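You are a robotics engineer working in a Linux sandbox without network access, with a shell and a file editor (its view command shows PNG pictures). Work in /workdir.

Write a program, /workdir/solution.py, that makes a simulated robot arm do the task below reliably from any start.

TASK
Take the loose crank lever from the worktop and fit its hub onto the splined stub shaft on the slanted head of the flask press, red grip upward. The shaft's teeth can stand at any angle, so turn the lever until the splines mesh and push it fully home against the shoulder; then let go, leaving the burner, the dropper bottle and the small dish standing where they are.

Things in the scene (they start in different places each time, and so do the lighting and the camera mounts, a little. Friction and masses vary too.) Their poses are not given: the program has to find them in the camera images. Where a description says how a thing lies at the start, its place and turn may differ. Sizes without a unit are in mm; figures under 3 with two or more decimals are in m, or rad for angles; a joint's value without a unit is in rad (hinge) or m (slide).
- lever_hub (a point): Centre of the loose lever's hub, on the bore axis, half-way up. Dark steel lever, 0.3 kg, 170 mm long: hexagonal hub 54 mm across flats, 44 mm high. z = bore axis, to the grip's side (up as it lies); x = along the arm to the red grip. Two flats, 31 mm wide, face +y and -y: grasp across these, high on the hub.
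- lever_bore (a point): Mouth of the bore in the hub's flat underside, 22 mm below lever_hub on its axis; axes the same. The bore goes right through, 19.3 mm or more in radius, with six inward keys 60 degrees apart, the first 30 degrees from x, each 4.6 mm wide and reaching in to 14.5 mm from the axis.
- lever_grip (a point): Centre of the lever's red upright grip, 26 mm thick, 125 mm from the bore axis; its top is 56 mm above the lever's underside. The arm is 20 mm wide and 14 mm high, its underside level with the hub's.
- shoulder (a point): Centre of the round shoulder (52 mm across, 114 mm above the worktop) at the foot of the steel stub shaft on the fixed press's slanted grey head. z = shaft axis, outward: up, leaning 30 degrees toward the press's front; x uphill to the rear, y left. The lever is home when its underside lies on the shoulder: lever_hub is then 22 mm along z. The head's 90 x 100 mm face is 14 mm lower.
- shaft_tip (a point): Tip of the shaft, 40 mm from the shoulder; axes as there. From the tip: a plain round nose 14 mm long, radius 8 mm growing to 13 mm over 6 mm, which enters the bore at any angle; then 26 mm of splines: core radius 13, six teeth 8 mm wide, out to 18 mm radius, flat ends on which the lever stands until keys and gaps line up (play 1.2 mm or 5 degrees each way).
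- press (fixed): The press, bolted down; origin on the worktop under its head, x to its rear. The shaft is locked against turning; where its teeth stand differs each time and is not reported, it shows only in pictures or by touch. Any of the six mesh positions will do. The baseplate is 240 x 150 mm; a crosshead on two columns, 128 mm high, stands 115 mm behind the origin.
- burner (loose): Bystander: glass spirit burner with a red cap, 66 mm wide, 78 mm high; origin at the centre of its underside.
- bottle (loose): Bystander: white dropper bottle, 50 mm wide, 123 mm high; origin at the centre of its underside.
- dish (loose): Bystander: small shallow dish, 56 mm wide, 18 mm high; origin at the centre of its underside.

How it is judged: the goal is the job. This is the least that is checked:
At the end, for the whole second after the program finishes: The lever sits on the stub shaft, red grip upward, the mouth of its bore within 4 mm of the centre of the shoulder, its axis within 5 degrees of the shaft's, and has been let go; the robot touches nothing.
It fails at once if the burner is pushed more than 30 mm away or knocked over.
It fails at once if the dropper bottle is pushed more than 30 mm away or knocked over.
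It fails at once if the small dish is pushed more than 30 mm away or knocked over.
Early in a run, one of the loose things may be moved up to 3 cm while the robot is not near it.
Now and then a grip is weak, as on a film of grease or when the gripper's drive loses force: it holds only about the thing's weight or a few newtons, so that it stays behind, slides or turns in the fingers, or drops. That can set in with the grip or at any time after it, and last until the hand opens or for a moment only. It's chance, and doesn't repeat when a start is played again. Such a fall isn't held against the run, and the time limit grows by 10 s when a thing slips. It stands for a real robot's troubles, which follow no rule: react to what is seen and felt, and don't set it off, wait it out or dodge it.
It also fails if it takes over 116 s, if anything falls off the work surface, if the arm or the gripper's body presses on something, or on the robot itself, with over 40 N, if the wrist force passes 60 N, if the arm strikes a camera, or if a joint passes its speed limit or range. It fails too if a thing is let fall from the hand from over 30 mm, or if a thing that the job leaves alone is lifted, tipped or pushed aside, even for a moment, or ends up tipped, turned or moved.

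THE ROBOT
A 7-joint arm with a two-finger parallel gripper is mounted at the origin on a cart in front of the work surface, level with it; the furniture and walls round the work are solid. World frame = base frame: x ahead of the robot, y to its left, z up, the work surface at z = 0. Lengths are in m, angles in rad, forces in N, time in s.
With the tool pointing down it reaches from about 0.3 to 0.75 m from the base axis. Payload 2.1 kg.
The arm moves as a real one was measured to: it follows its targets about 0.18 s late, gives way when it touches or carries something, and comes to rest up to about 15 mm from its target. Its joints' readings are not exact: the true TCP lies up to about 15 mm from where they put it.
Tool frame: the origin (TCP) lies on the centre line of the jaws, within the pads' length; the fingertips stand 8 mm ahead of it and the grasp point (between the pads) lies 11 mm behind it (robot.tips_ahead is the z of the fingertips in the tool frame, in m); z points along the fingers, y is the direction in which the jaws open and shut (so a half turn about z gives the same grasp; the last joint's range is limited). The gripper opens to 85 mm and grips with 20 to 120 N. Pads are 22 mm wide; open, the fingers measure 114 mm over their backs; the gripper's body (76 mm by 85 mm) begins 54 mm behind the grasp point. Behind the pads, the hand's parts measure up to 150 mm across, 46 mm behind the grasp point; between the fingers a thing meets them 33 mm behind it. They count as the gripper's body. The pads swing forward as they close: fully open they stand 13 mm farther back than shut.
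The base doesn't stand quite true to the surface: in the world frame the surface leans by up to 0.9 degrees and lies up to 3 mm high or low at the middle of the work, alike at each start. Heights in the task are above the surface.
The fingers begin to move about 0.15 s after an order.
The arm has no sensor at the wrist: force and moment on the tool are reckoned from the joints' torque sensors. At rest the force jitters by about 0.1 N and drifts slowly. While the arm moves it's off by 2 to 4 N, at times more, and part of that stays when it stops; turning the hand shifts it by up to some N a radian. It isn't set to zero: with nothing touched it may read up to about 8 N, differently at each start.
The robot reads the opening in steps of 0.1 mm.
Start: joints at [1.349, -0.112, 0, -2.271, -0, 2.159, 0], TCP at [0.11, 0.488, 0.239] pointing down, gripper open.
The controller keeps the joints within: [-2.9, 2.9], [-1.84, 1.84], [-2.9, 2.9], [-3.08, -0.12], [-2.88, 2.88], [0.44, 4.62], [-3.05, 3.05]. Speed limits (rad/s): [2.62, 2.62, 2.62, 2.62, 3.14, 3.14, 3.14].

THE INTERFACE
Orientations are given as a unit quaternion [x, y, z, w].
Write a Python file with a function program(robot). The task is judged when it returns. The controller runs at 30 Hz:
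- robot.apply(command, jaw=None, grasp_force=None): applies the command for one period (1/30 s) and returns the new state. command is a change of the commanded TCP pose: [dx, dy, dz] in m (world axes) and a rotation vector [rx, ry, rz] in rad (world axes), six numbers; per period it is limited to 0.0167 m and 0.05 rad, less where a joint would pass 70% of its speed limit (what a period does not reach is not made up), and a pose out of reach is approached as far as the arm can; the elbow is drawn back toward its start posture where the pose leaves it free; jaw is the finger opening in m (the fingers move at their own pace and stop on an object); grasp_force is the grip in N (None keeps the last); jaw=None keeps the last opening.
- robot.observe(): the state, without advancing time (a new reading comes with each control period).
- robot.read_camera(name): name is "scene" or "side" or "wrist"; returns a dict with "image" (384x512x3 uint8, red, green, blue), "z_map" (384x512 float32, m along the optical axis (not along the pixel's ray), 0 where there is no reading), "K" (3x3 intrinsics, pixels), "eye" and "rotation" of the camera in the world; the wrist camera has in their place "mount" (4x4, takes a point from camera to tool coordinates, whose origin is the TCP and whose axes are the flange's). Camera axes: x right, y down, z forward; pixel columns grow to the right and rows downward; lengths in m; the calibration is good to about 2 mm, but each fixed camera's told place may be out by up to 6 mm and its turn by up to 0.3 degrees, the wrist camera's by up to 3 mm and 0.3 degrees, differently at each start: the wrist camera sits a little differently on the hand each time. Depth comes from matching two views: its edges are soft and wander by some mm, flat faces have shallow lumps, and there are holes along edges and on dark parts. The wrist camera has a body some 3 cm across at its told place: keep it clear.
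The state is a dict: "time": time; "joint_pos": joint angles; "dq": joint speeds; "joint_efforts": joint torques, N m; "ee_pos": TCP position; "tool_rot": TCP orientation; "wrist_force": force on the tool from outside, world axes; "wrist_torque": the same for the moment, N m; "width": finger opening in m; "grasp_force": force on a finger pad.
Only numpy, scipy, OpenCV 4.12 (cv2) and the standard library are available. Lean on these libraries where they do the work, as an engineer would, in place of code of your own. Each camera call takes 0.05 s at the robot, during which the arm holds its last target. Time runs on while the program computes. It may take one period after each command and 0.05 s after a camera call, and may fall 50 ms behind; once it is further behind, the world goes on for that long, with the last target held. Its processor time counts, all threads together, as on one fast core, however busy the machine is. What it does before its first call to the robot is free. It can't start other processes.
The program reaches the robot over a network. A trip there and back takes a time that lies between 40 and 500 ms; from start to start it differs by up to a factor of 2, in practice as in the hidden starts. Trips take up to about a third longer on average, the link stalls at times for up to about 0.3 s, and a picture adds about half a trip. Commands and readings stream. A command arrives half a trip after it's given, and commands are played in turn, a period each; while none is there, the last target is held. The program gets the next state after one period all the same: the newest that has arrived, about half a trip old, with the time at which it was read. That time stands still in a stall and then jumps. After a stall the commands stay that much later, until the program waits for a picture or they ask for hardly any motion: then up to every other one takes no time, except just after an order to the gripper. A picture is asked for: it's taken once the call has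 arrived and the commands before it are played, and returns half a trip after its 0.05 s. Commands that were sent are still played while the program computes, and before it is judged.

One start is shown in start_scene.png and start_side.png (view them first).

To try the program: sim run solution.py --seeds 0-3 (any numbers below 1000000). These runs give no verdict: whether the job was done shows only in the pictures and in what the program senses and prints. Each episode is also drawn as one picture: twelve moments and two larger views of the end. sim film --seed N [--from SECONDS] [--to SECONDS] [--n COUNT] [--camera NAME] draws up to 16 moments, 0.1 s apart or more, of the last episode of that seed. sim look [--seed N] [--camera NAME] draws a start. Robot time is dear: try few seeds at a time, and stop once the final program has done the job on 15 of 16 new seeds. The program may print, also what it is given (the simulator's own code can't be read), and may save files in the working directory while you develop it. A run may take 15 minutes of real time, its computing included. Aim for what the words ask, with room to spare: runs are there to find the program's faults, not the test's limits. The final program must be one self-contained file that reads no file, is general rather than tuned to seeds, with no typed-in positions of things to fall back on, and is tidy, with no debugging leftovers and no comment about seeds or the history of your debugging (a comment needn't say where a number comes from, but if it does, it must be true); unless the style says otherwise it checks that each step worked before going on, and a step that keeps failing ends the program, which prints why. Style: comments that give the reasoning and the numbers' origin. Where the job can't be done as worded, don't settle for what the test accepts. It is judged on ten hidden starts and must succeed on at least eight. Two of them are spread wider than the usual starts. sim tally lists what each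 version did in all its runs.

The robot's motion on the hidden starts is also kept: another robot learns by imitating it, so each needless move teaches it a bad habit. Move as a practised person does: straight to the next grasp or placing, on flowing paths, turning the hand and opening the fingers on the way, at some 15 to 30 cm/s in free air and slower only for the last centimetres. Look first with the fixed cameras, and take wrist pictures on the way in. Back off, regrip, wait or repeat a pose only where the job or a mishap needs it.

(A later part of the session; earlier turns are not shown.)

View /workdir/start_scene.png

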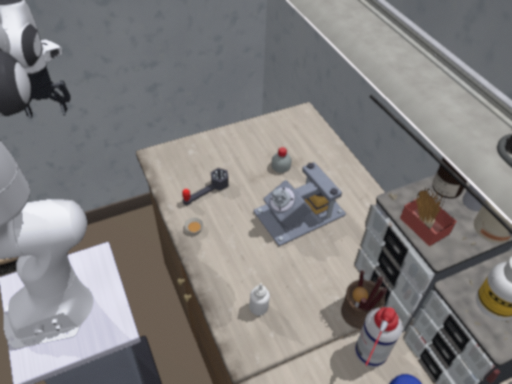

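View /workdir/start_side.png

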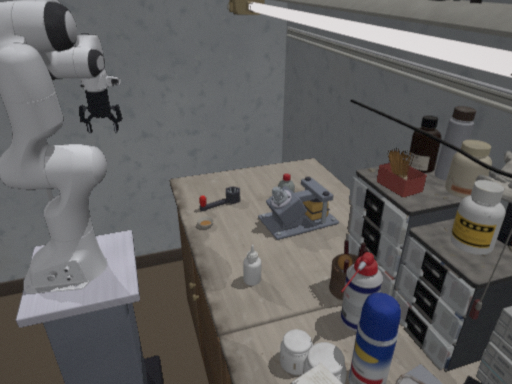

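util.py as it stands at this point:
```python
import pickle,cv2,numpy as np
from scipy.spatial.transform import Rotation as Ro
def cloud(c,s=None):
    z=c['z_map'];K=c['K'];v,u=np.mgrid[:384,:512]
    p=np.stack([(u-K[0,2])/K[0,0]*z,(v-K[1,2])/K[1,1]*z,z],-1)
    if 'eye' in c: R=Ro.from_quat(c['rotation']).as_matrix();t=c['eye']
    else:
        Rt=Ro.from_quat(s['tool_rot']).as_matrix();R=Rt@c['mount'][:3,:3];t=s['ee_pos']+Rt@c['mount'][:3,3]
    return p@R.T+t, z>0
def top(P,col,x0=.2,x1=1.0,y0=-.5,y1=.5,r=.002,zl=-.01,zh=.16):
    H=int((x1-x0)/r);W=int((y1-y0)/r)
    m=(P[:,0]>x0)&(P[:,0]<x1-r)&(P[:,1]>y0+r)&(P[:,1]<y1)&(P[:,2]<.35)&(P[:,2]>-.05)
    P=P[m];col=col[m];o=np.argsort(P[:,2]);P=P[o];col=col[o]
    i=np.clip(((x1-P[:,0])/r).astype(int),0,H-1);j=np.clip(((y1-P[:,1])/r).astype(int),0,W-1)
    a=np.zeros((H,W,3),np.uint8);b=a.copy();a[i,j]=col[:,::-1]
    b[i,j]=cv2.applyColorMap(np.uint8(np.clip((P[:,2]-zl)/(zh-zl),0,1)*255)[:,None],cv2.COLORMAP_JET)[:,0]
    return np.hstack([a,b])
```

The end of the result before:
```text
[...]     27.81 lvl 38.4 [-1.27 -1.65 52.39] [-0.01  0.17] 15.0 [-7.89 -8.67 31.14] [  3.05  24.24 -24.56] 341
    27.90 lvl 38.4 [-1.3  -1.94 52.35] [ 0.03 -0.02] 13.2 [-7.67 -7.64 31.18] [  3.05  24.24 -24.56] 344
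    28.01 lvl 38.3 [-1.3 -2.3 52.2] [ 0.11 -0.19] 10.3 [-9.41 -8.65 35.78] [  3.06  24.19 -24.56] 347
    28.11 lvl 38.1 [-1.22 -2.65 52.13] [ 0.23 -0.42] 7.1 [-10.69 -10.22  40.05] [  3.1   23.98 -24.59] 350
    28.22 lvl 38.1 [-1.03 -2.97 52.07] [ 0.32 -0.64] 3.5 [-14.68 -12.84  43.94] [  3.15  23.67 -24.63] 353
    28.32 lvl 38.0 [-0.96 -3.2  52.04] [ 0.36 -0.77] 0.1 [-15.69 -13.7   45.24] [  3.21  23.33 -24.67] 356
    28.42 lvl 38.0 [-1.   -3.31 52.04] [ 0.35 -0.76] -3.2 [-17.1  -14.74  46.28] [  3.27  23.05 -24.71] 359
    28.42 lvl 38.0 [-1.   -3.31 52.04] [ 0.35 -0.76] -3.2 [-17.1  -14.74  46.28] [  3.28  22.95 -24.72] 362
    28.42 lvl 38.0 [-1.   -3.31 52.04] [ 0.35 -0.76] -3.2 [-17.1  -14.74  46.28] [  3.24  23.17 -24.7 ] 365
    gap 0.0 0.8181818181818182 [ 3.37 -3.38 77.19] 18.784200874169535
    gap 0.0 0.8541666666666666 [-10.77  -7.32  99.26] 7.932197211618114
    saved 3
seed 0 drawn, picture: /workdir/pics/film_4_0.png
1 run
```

```bash
cd /workdir; cat > show.py <<'E'
from util import *
import sys
log,pics=pickle.load(open(f'data/r{sys.argv[1]}.pkl','rb'))
rows=[]
for n,c,s in pics:
    if n!='wrist': continue
    z=c['z_map'];k=cv2.applyColorMap(np.uint8(np.clip((z-.1)/.17,0,1)*255),cv2.COLORMAP_JET); k[z==0]=0
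    rows.append(np.vstack([np.uint8(255*(c['image'][:,:,::-1]/255)**.7),k]))
if len(sys.argv)>2: rows=[rows[int(i)] for i in sys.argv[2].split(',')]
cv2.imwrite('t.png',np.hstack(rows[:4]))
E
python3 show.py 3
```

View /workdir/t.png

View /workdir/pics/film_4_0.png

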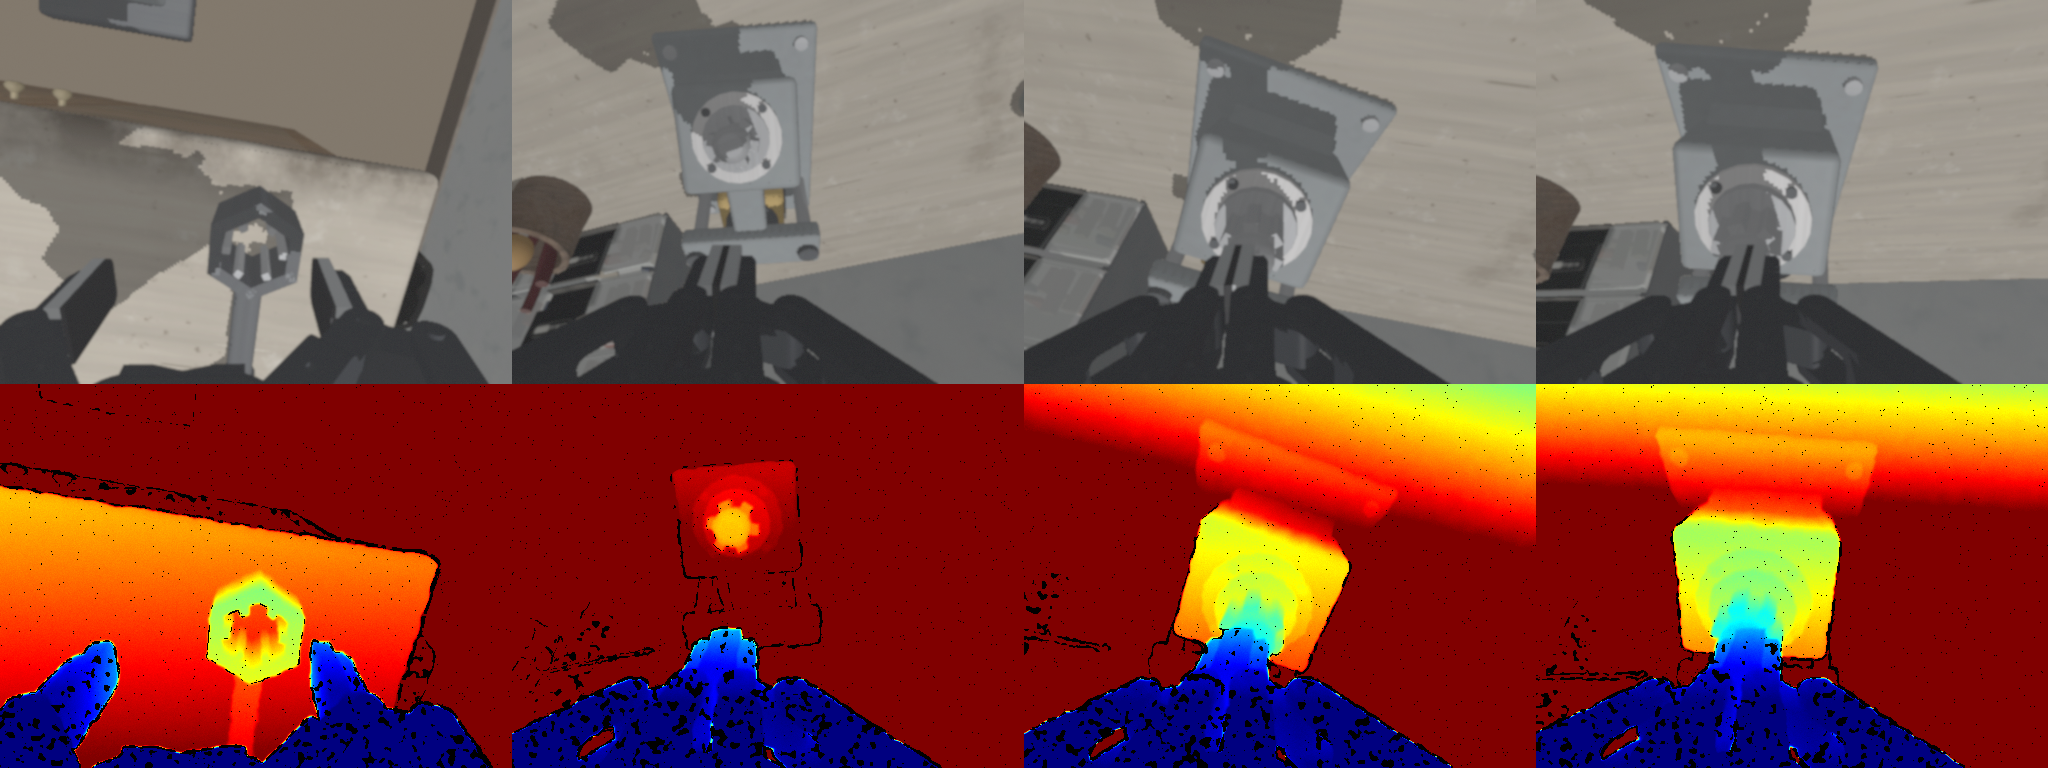

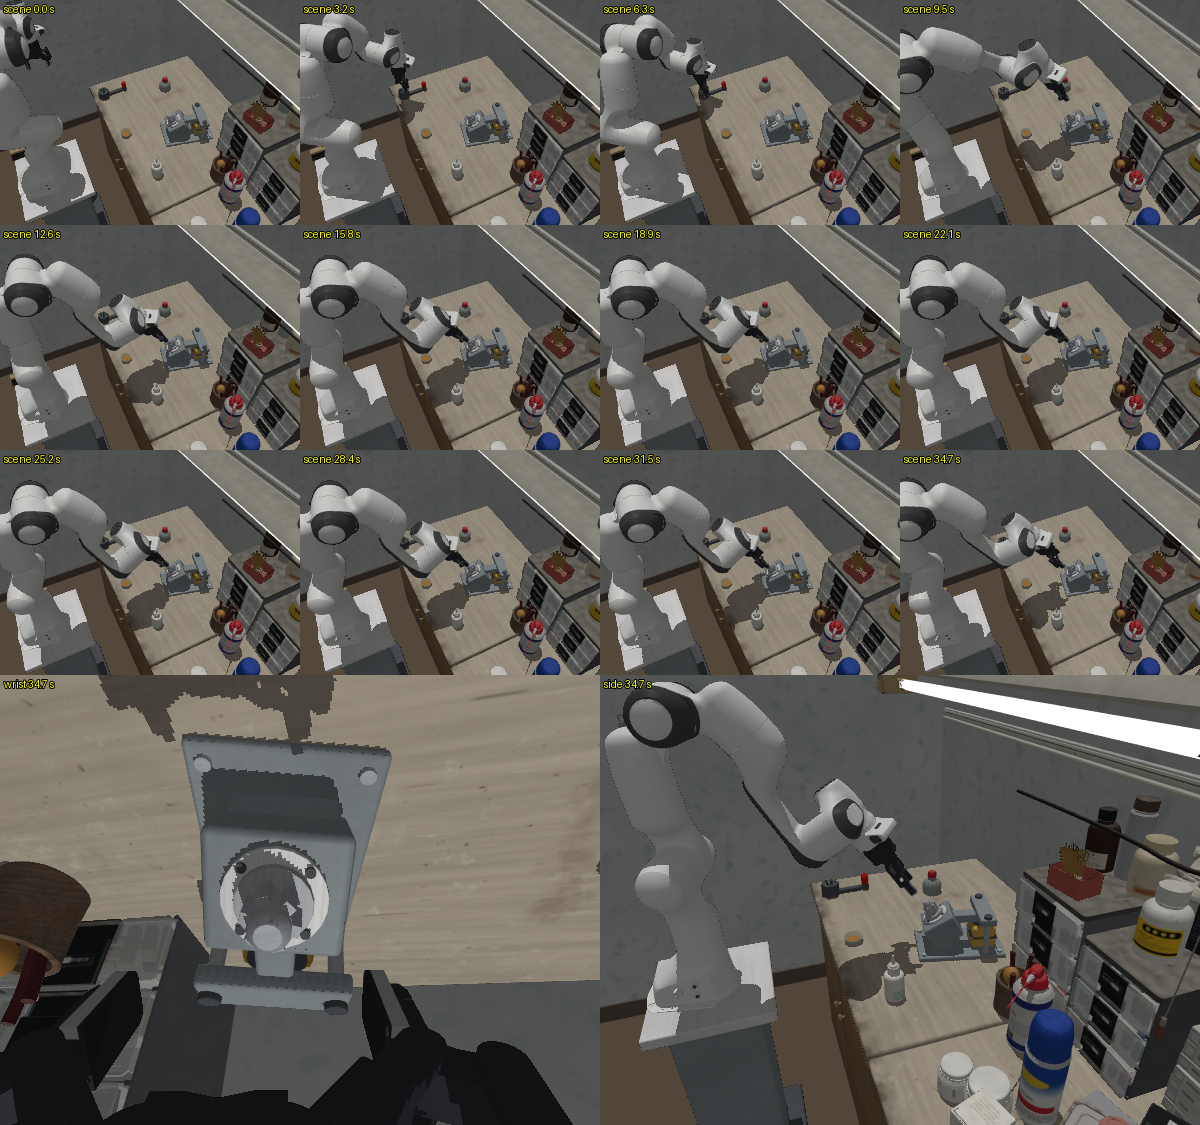

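```bash
cd /workdir; cat > lg.py <<'E'
from util import *
import sys
np.set_printoptions(precision=1,suppress=True,linewidth=200)
log,pics=pickle.load(open(f'data/r{sys.argv[1]}.pkl','rb'))
a,b,n=map(float,sys.argv[2:5])
p=np.array([0.11006427, 0.48813088, 0.24015718])
for i,(d,k,s) in enumerate(log):
    p=p+d[:3]
    if a<=s['time']<=b and i%n==0: print('%.2f'%s['time'],p*1e3,s['ee_pos']*1e3,'w %.1f f %.1f'%(s['width']*1e3,s['grasp_force']),s['wrist_force'],np.degrees(s['joint_pos']),k)
E
python3 lg.py 3 4.2 8.6 2
```

```text
4.24 [387.4 381.7  65.5] [377.  356.8  94.8] w 84.9 f 0.0 [ 5.6 -3.1 -4.5] [  54.3   10.8  -10.9 -133.     4.1  143.    29.5] {}
4.33 [388.  382.9  59.2] [377.1 357.3  95. ] w 84.9 f 0.0 [ 5.5 -3.  -5.6] [  54.2   10.9  -10.7 -132.9    4.1  143.    29.7] {}
4.38 [388.3 383.6  53. ] [377.2 358.   95.4] w 84.9 f 0.0 [ 5.4 -3.7 -5.8] [  54.1   10.8  -10.6 -132.9    4.1  143.    29.9] {}
4.40 [388.6 384.1  47.2] [377.3 358.2  95.5] w 84.9 f 0.0 [ 5.7 -3.6 -5.7] [  54.    10.9  -10.5 -132.8    4.1  143.    29.9] {}
4.47 [388.8 384.3  42.1] [377.6 359.6  95.8] w 84.9 f 0.0 [ 6.9 -3.9 -3.9] [  53.9   10.9  -10.3 -132.7    4.1  143.1   30.2] {}
4.59 [388.9 384.5  37.9] [379.  363.5  94. ] w 84.9 f 0.0 [ 6.  -3.5 -3.7] [  53.6   11.5   -9.8 -132.2    4.1  143.5   31. ] {}
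4.66 [389.  384.5  34.8] [379.6 365.5  91.4] w 84.9 f 0.0 [ 6.  -3.3 -3.8] [  53.5   12.1   -9.6 -132.     4.1  143.8   31.3] {}
4.67 [389.1 384.5  32.6] [379.8 366.   90.5] w 84.9 f 0.0 [ 6.2 -2.3 -3.3] [  53.4   12.2   -9.5 -131.9    4.1  143.9   31.4] {}
4.74 [389.2 384.5  31.3] [380.7 367.9  86.7] w 84.9 f 0.0 [ 6.5 -3.6 -3.8] [  53.3   12.9   -9.3 -131.6    4.1  144.4   31.8] {}
4.83 [389.3 384.6  30.7] [381.9 370.3  79.7] w 84.9 f 0.0 [ 6.8 -2.8 -3.2] [  53.2   14.1   -8.9 -131.3    4.1  145.3   32.5] {}
4.90 [389.4 384.7  30.7] [382.6 371.8  73.5] w 84.9 f 0.0 [ 6.4 -2.9 -3.4] [  53.1   15.    -8.7 -131.1    4.1  146.1   33. ] {}
4.98 [389.5 384.9  30.9] [383.3 373.3  65.1] w 84.9 f 0.0 [ 6.9 -3.8 -2.9] [  52.9   16.3   -8.4 -130.8    4.1  147.2   33.6] {}
5.05 [389.6 385.   30.9] [383.8 374.1  58.3] w 84.9 f 0.0 [ 6.9 -2.9 -3.6] [  52.8   17.2   -8.2 -130.7    4.1  148.    34.1] {'jaw': 0.0, 'grasp_force': 80}
5.11 [389.6 385.   30.9] [384.1 374.6  52.6] w 84.9 f 0.0 [ 5.9 -2.9 -3.9] [  52.8   18.    -8.1 -130.5    4.1  148.7   34.6] {'jaw': 0.0, 'grasp_force': 80}
5.17 [389.6 385.   30.9] [384.3 375.   46.7] w 84.9 f 0.0 [ 5.8 -3.1 -2.8] [  52.7   18.9   -7.9 -130.4    4.1  149.5   35. ] {'jaw': 0.0, 'grasp_force': 80}
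5.22 [389.6 385.   30.9] [384.5 375.2  42.9] w 84.9 f 0.0 [ 7.3 -2.8 -3. ] [  52.6   19.4   -7.8 -130.4    4.1  149.9   35.3] {'jaw': 0.0, 'grasp_force': 80}
5.24 [389.6 385.   30.9] [384.5 375.2  41.7] w 84.9 f 0.0 [ 7.1 -2.5 -4.6] [  52.6   19.6   -7.8 -130.3    4.1  150.1   35.4] {'jaw': 0.0, 'grasp_force': 80}
5.31 [389.6 385.   30.9] [384.7 375.5  37.8] w 84.9 f 0.0 [ 7.8 -2.8 -4.8] [  52.5   20.1   -7.6 -130.3    4.1  150.6   35.8] {'jaw': 0.0, 'grasp_force': 80}
5.46 [389.6 385.   30.9] [385.1 376.1  33. ] w 84.9 f 0.0 [ 6.5 -3.8 -3.5] [  52.2   20.8   -7.3 -130.1    4.1  151.2   36.4] {'jaw': 0.0, 'grasp_force': 80}
5.51 [389.6 385.   30.9] [385.3 376.3  32.5] w 84.9 f 0.0 [ 6.8 -3.6 -4.2] [  52.1   20.9   -7.2 -130.     4.1  151.2   36.5] {'jaw': 0.0, 'grasp_force': 80}
5.53 [389.6 385.   30.9] [385.3 376.5  32.5] w 84.9 f 0.0 [ 6.9 -4.  -4.1] [  52.1   21.    -7.2 -130.     4.1  151.2   36.6] {'jaw': 0.0, 'grasp_force': 80}
5.60 [389.6 385.   30.9] [385.6 376.9  32.7] w 84.9 f 0.0 [ 6.1 -3.3 -3.6] [  51.9   21.    -7.1 -130.     4.1  151.2   36.7] {'jaw': 0.0, 'grasp_force': 80}
5.72 [389.6 385.   30.9] [386.2 377.8  33.2] w 79.4 f 0.0 [ 7.2 -4.2 -4.5] [  51.7   21.    -6.8 -129.8    4.1  151.2   36.8] {'jaw': 0.0, 'grasp_force': 80}
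5.78 [389.6 385.   30.9] [386.3 378.1  33.4] w 70.5 f 0.0 [ 6.7 -3.7 -4.1] [  51.5   21.    -6.7 -129.8    4.1  151.2   36.8] {'jaw': 0.0, 'grasp_force': 80}
5.79 [389.6 385.   30.9] [386.3 378.1  33.4] w 69.3 f 0.0 [ 6.8 -3.7 -4.2] [  51.5   21.    -6.6 -129.8    4.1  151.2   36.8] {'jaw': 0.0, 'grasp_force': 80}
5.83 [389.6 385.   30.9] [386.3 378.2  33.4] w 63.5 f 0.0 [ 6.6 -3.2 -4.6] [  51.4   21.    -6.6 -129.8    4.1  151.2   36.8] {'jaw': 0.0, 'grasp_force': 80}
5.90 [389.6 385.   30.9] [386.3 378.2  33.4] w 53.6 f 12.4 [ 0.6 -1.4  9.2] [  51.3   21.    -6.4 -129.8    4.1  151.2   36.9] {'jaw': 0.0, 'grasp_force': 80}
6.05 [389.6 385.   30.9] [386.8 379.4  34. ] w 52.4 f 88.7 [ 6.  -3.1 -6.6] [  51.    21.    -6.1 -129.7    4.1  151.2   36.9] {'jaw': 0.0, 'grasp_force': 80}
6.13 [389.6 385.   30.9] [386.8 379.6  33.9] w 52.4 f 89.3 [ 6.  -3.  -3.5] [  50.8   21.    -6.  -129.6    4.1  151.2   37. ] {'jaw': 0.0, 'grasp_force': 80}
6.20 [389.6 385.   30.9] [386.6 379.5  33.6] w 53.8 f 14.9 [ 7.8 -3.1 -3.7] [  50.7   21.    -5.9 -129.6    4.1  151.2   37. ] {'jaw': 0.0, 'grasp_force': 80}
6.22 [389.6 385.   30.9] [386.6 379.5  33.5] w 53.8 f 11.8 [ 7.8 -3.4 -4.1] [  50.7   21.    -5.8 -129.6    4.1  151.2   37. ] {'jaw': 0.0, 'grasp_force': 80}
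6.27 [389.7 385.   30.8] [386.6 379.5  33.5] w 53.8 f 9.8 [ 7.6 -3.5 -4.6] [  50.6   21.    -5.7 -129.6    4.1  151.2   37. ] {}
6.33 [389.7 384.9  32. ] [386.6 379.5  33.5] w 53.8 f 9.5 [ 7.5 -3.1 -4.1] [  50.4   21.    -5.6 -129.6    4.1  151.2   37. ] {}
6.47 [389.8 384.9  36.3] [386.6 379.5  33.4] w 53.8 f 9.5 [ 7.4 -3.3 -3.5] [  50.2   21.    -5.4 -129.6    4.1  151.2   37. ] {}
6.53 [389.9 384.8  44.5] [386.5 379.5  33.4] w 53.8 f 9.5 [ 7.5 -3.5 -3.6] [  50.1   21.    -5.3 -129.6    4.1  151.2   37. ] {}
6.59 [389.9 384.7  56.5] [386.5 379.6  33.4] w 53.8 f 9.5 [ 7.4 -3.3 -3.4] [  50.    21.    -5.3 -129.6    4.1  151.2   37. ] {}
6.64 [390.1 384.6  71.9] [386.5 379.6  33.4] w 53.8 f 9.5 [ 7.3 -3.3 -3.3] [  49.9   21.    -5.2 -129.6    4.1  151.2   37. ] {}
6.69 [390.3 384.2  89.3] [386.5 379.5  33.3] w 53.8 f 9.5 [ 7.4 -3.1 -3.5] [  49.9   21.    -5.1 -129.6    4.1  151.2   37. ] {}
6.76 [390.6 383.5 107.1] [386.5 379.6  33.3] w 53.8 f 9.5 [ 7.1 -3.  -3.5] [  49.8   21.    -5.  -129.6    4.1  151.2   37. ] {}
6.84 [391.3 382.2 124.8] [386.4 379.6  33.3] w 53.8 f 9.5 [ 7.  -3.  -3.9] [  49.6   21.    -4.9 -129.6    4.1  151.2   37.1] {}
6.91 [392.3 380.2 142.4] [386.5 379.6  33.3] w 53.8 f 9.5 [ 6.8 -2.7 -3.5] [  49.5   21.    -4.8 -129.6    4.1  151.2   37.1] {}
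6.99 [393.8 377.2 159.9] [386.4 379.7  33.3] w 53.8 f 9.4 [ 6.6 -2.9 -4.6] [  49.5   21.    -4.8 -129.6    3.9  151.2   37.2] {}
7.06 [396.1 372.7 177. ] [386.6 379.8  33.4] w 53.8 f 9.1 [ 6.  -3.3 -5.5] [  49.5   21.    -4.7 -129.6    3.8  151.2   37.3] {}
7.14 [399.2 366.3 193.4] [387.4 380.6  34.7] w 53.8 f 8.8 [ 6.1 -3.2 -6.1] [  49.5   20.9   -4.7 -129.5    3.5  151.2   37.6] {}
7.21 [403.5 357.6 208.4] [388.2 381.5  38.8] w 53.8 f 7.7 [ 6.6 -3.7 -8.3] [  49.5   20.5   -4.7 -129.4    3.2  150.7   37.8] {}
7.23 [408.8 346.7 221.5] [388.5 381.9  41.3] w 53.8 f 7.0 [ 7.2 -3.4 -8.4] [  49.5   20.2   -4.7 -129.3    3.1  150.4   37.9] {}
7.30 [415.1 333.9 232.3] [389.4 383.4  51.3] w 53.8 f 5.7 [ 7.  -5.1 -8.1] [  49.5   19.1   -4.7 -129.1    2.7  149.    38.1] {}
7.38 [422.1 319.8 240.9] [391.  385.5  70.2] w 44.6 f 0.0 [ 7.6 -3.6 -7.1] [  49.4   17.    -4.7 -128.6    2.3  146.6   38.4] {}
7.45 [429.4 304.9 247.6] [392.2 387.1  89.1] w 34.1 f 0.0 [ 7.2 -3.5 -7. ] [  49.4   14.9   -4.7 -128.2    2.   144.3   38.5] {}
7.51 [436.9 289.4 252.7] [393.2 387.5 107.1] w 24.9 f 0.0 [ 6.8 -1.8 -6.1] [  49.3   13.    -4.7 -127.8    1.7  142.1   38.6] {}
7.58 [444.6 273.5 256.5] [394.2 386.6 127.8] w 14.2 f 0.0 [ 6.9 -2.3 -6.2] [  49.1   10.7   -4.7 -127.4    1.4  139.5   38.6] {}
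7.66 [452.3 257.6 259.2] [395.6 383.4 152.9] w 1.2 f 0.0 [ 6.8 -2.2 -5.2] [  48.7    7.9   -4.7 -126.9    1.1  136.3   38.6] {}
7.72 [460.1 241.5 261.2] [397.3 379.  171.6] w 0.0 f 0.0 [ 6.2 -1.8 -6. ] [  48.3    5.8   -4.7 -126.5    0.8  133.9   38.6] {}
7.78 [468.  225.4 262.6] [399.2 374.4 184.6] w 0.0 f 0.0 [ 6.  -1.  -4.9] [  47.9    4.4   -4.7 -126.2    0.6  132.3   38.6] {}
7.79 [475.8 209.3 263.3] [399.9 372.7 188.8] w 0.0 f 0.0 [ 6.3 -2.  -4.7] [  47.7    3.9   -4.8 -126.2    0.5  131.7   38.6] {}
7.86 [483.7 193.2 263.7] [403.8 364.2 204.2] w 0.0 f 0.0 [ 6.9 -2.2 -4. ] [  47.1    2.2   -5.  -125.9    0.1  129.8   38.6] {}
8.01 [491.6 177.1 263.7] [417.9 337.7 231.5] w 0.0 f 0.0 [ 6.  -1.8 -4.5] [  45.3   -1.2   -6.  -125.8   -1.2  126.8   37.7] {}
8.07 [499.4 161.1 263.4] [425.5 325.5 239.7] w 0.0 f 0.0 [ 5.1 -2.5 -4.1] [  44.5   -2.2   -6.5 -125.8   -1.9  126.1   37.2] {}
8.13 [507.1 145.  262.9] [435.1 310.8 247.6] w 0.0 f 0.0 [ 6.1 -2.8 -4.1] [  43.5   -3.1   -7.2 -125.8   -2.7  125.5   36.6] {}
8.20 [514.9 129.  262.1] [445.  295.5 253.6] w 0.0 f 0.0 [ 6.1 -2.1 -2.7] [  42.4   -3.9   -7.8 -125.9   -3.6  125.4   36.1] {}
8.24 [522.7 112.8 261.2] [450.8 285.4 256.4] w 0.0 f 0.0 [ 6.4 -2.6 -3.8] [  41.8   -4.4   -8.2 -126.1   -4.2  125.4   35.8] {}
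8.31 [530.4  96.7 260. ] [458.9 268.4 259.4] w 0.0 f 0.0 [ 5.7 -2.4 -3.1] [  40.7   -5.1   -8.8 -126.6   -5.3  125.4   35.4] {}
8.41 [538.2  80.7 258.7] [470.7 243.  262.2] w 0.0 f 0.0 [ 6.6 -2.9 -3.7] [  38.9   -6.2   -9.6 -127.6   -7.   126.1   35.1] {}
8.47 [545.9  64.7 257.3] [478.7 226.4 263.3] w 0.0 f 0.0 [ 6.7 -3.1 -3.4] [  37.7   -6.9  -10.1 -128.4   -8.3  127.1   34.9] {}
8.53 [553.6  48.7 255.8] [485.7 212.  263.7] w 0.0 f 0.0 [ 7.3 -1.2 -3.7] [  36.7   -7.4  -10.5 -129.3   -9.4  128.2   34.9] {}
8.60 [561.1  33.1 254.2] [493.6 195.6 263.8] w 0.0 f 0.0 [ 7.  -4.3 -3.5] [  35.4   -8.   -11.  -130.2  -10.7  129.7   34.9] {}
```

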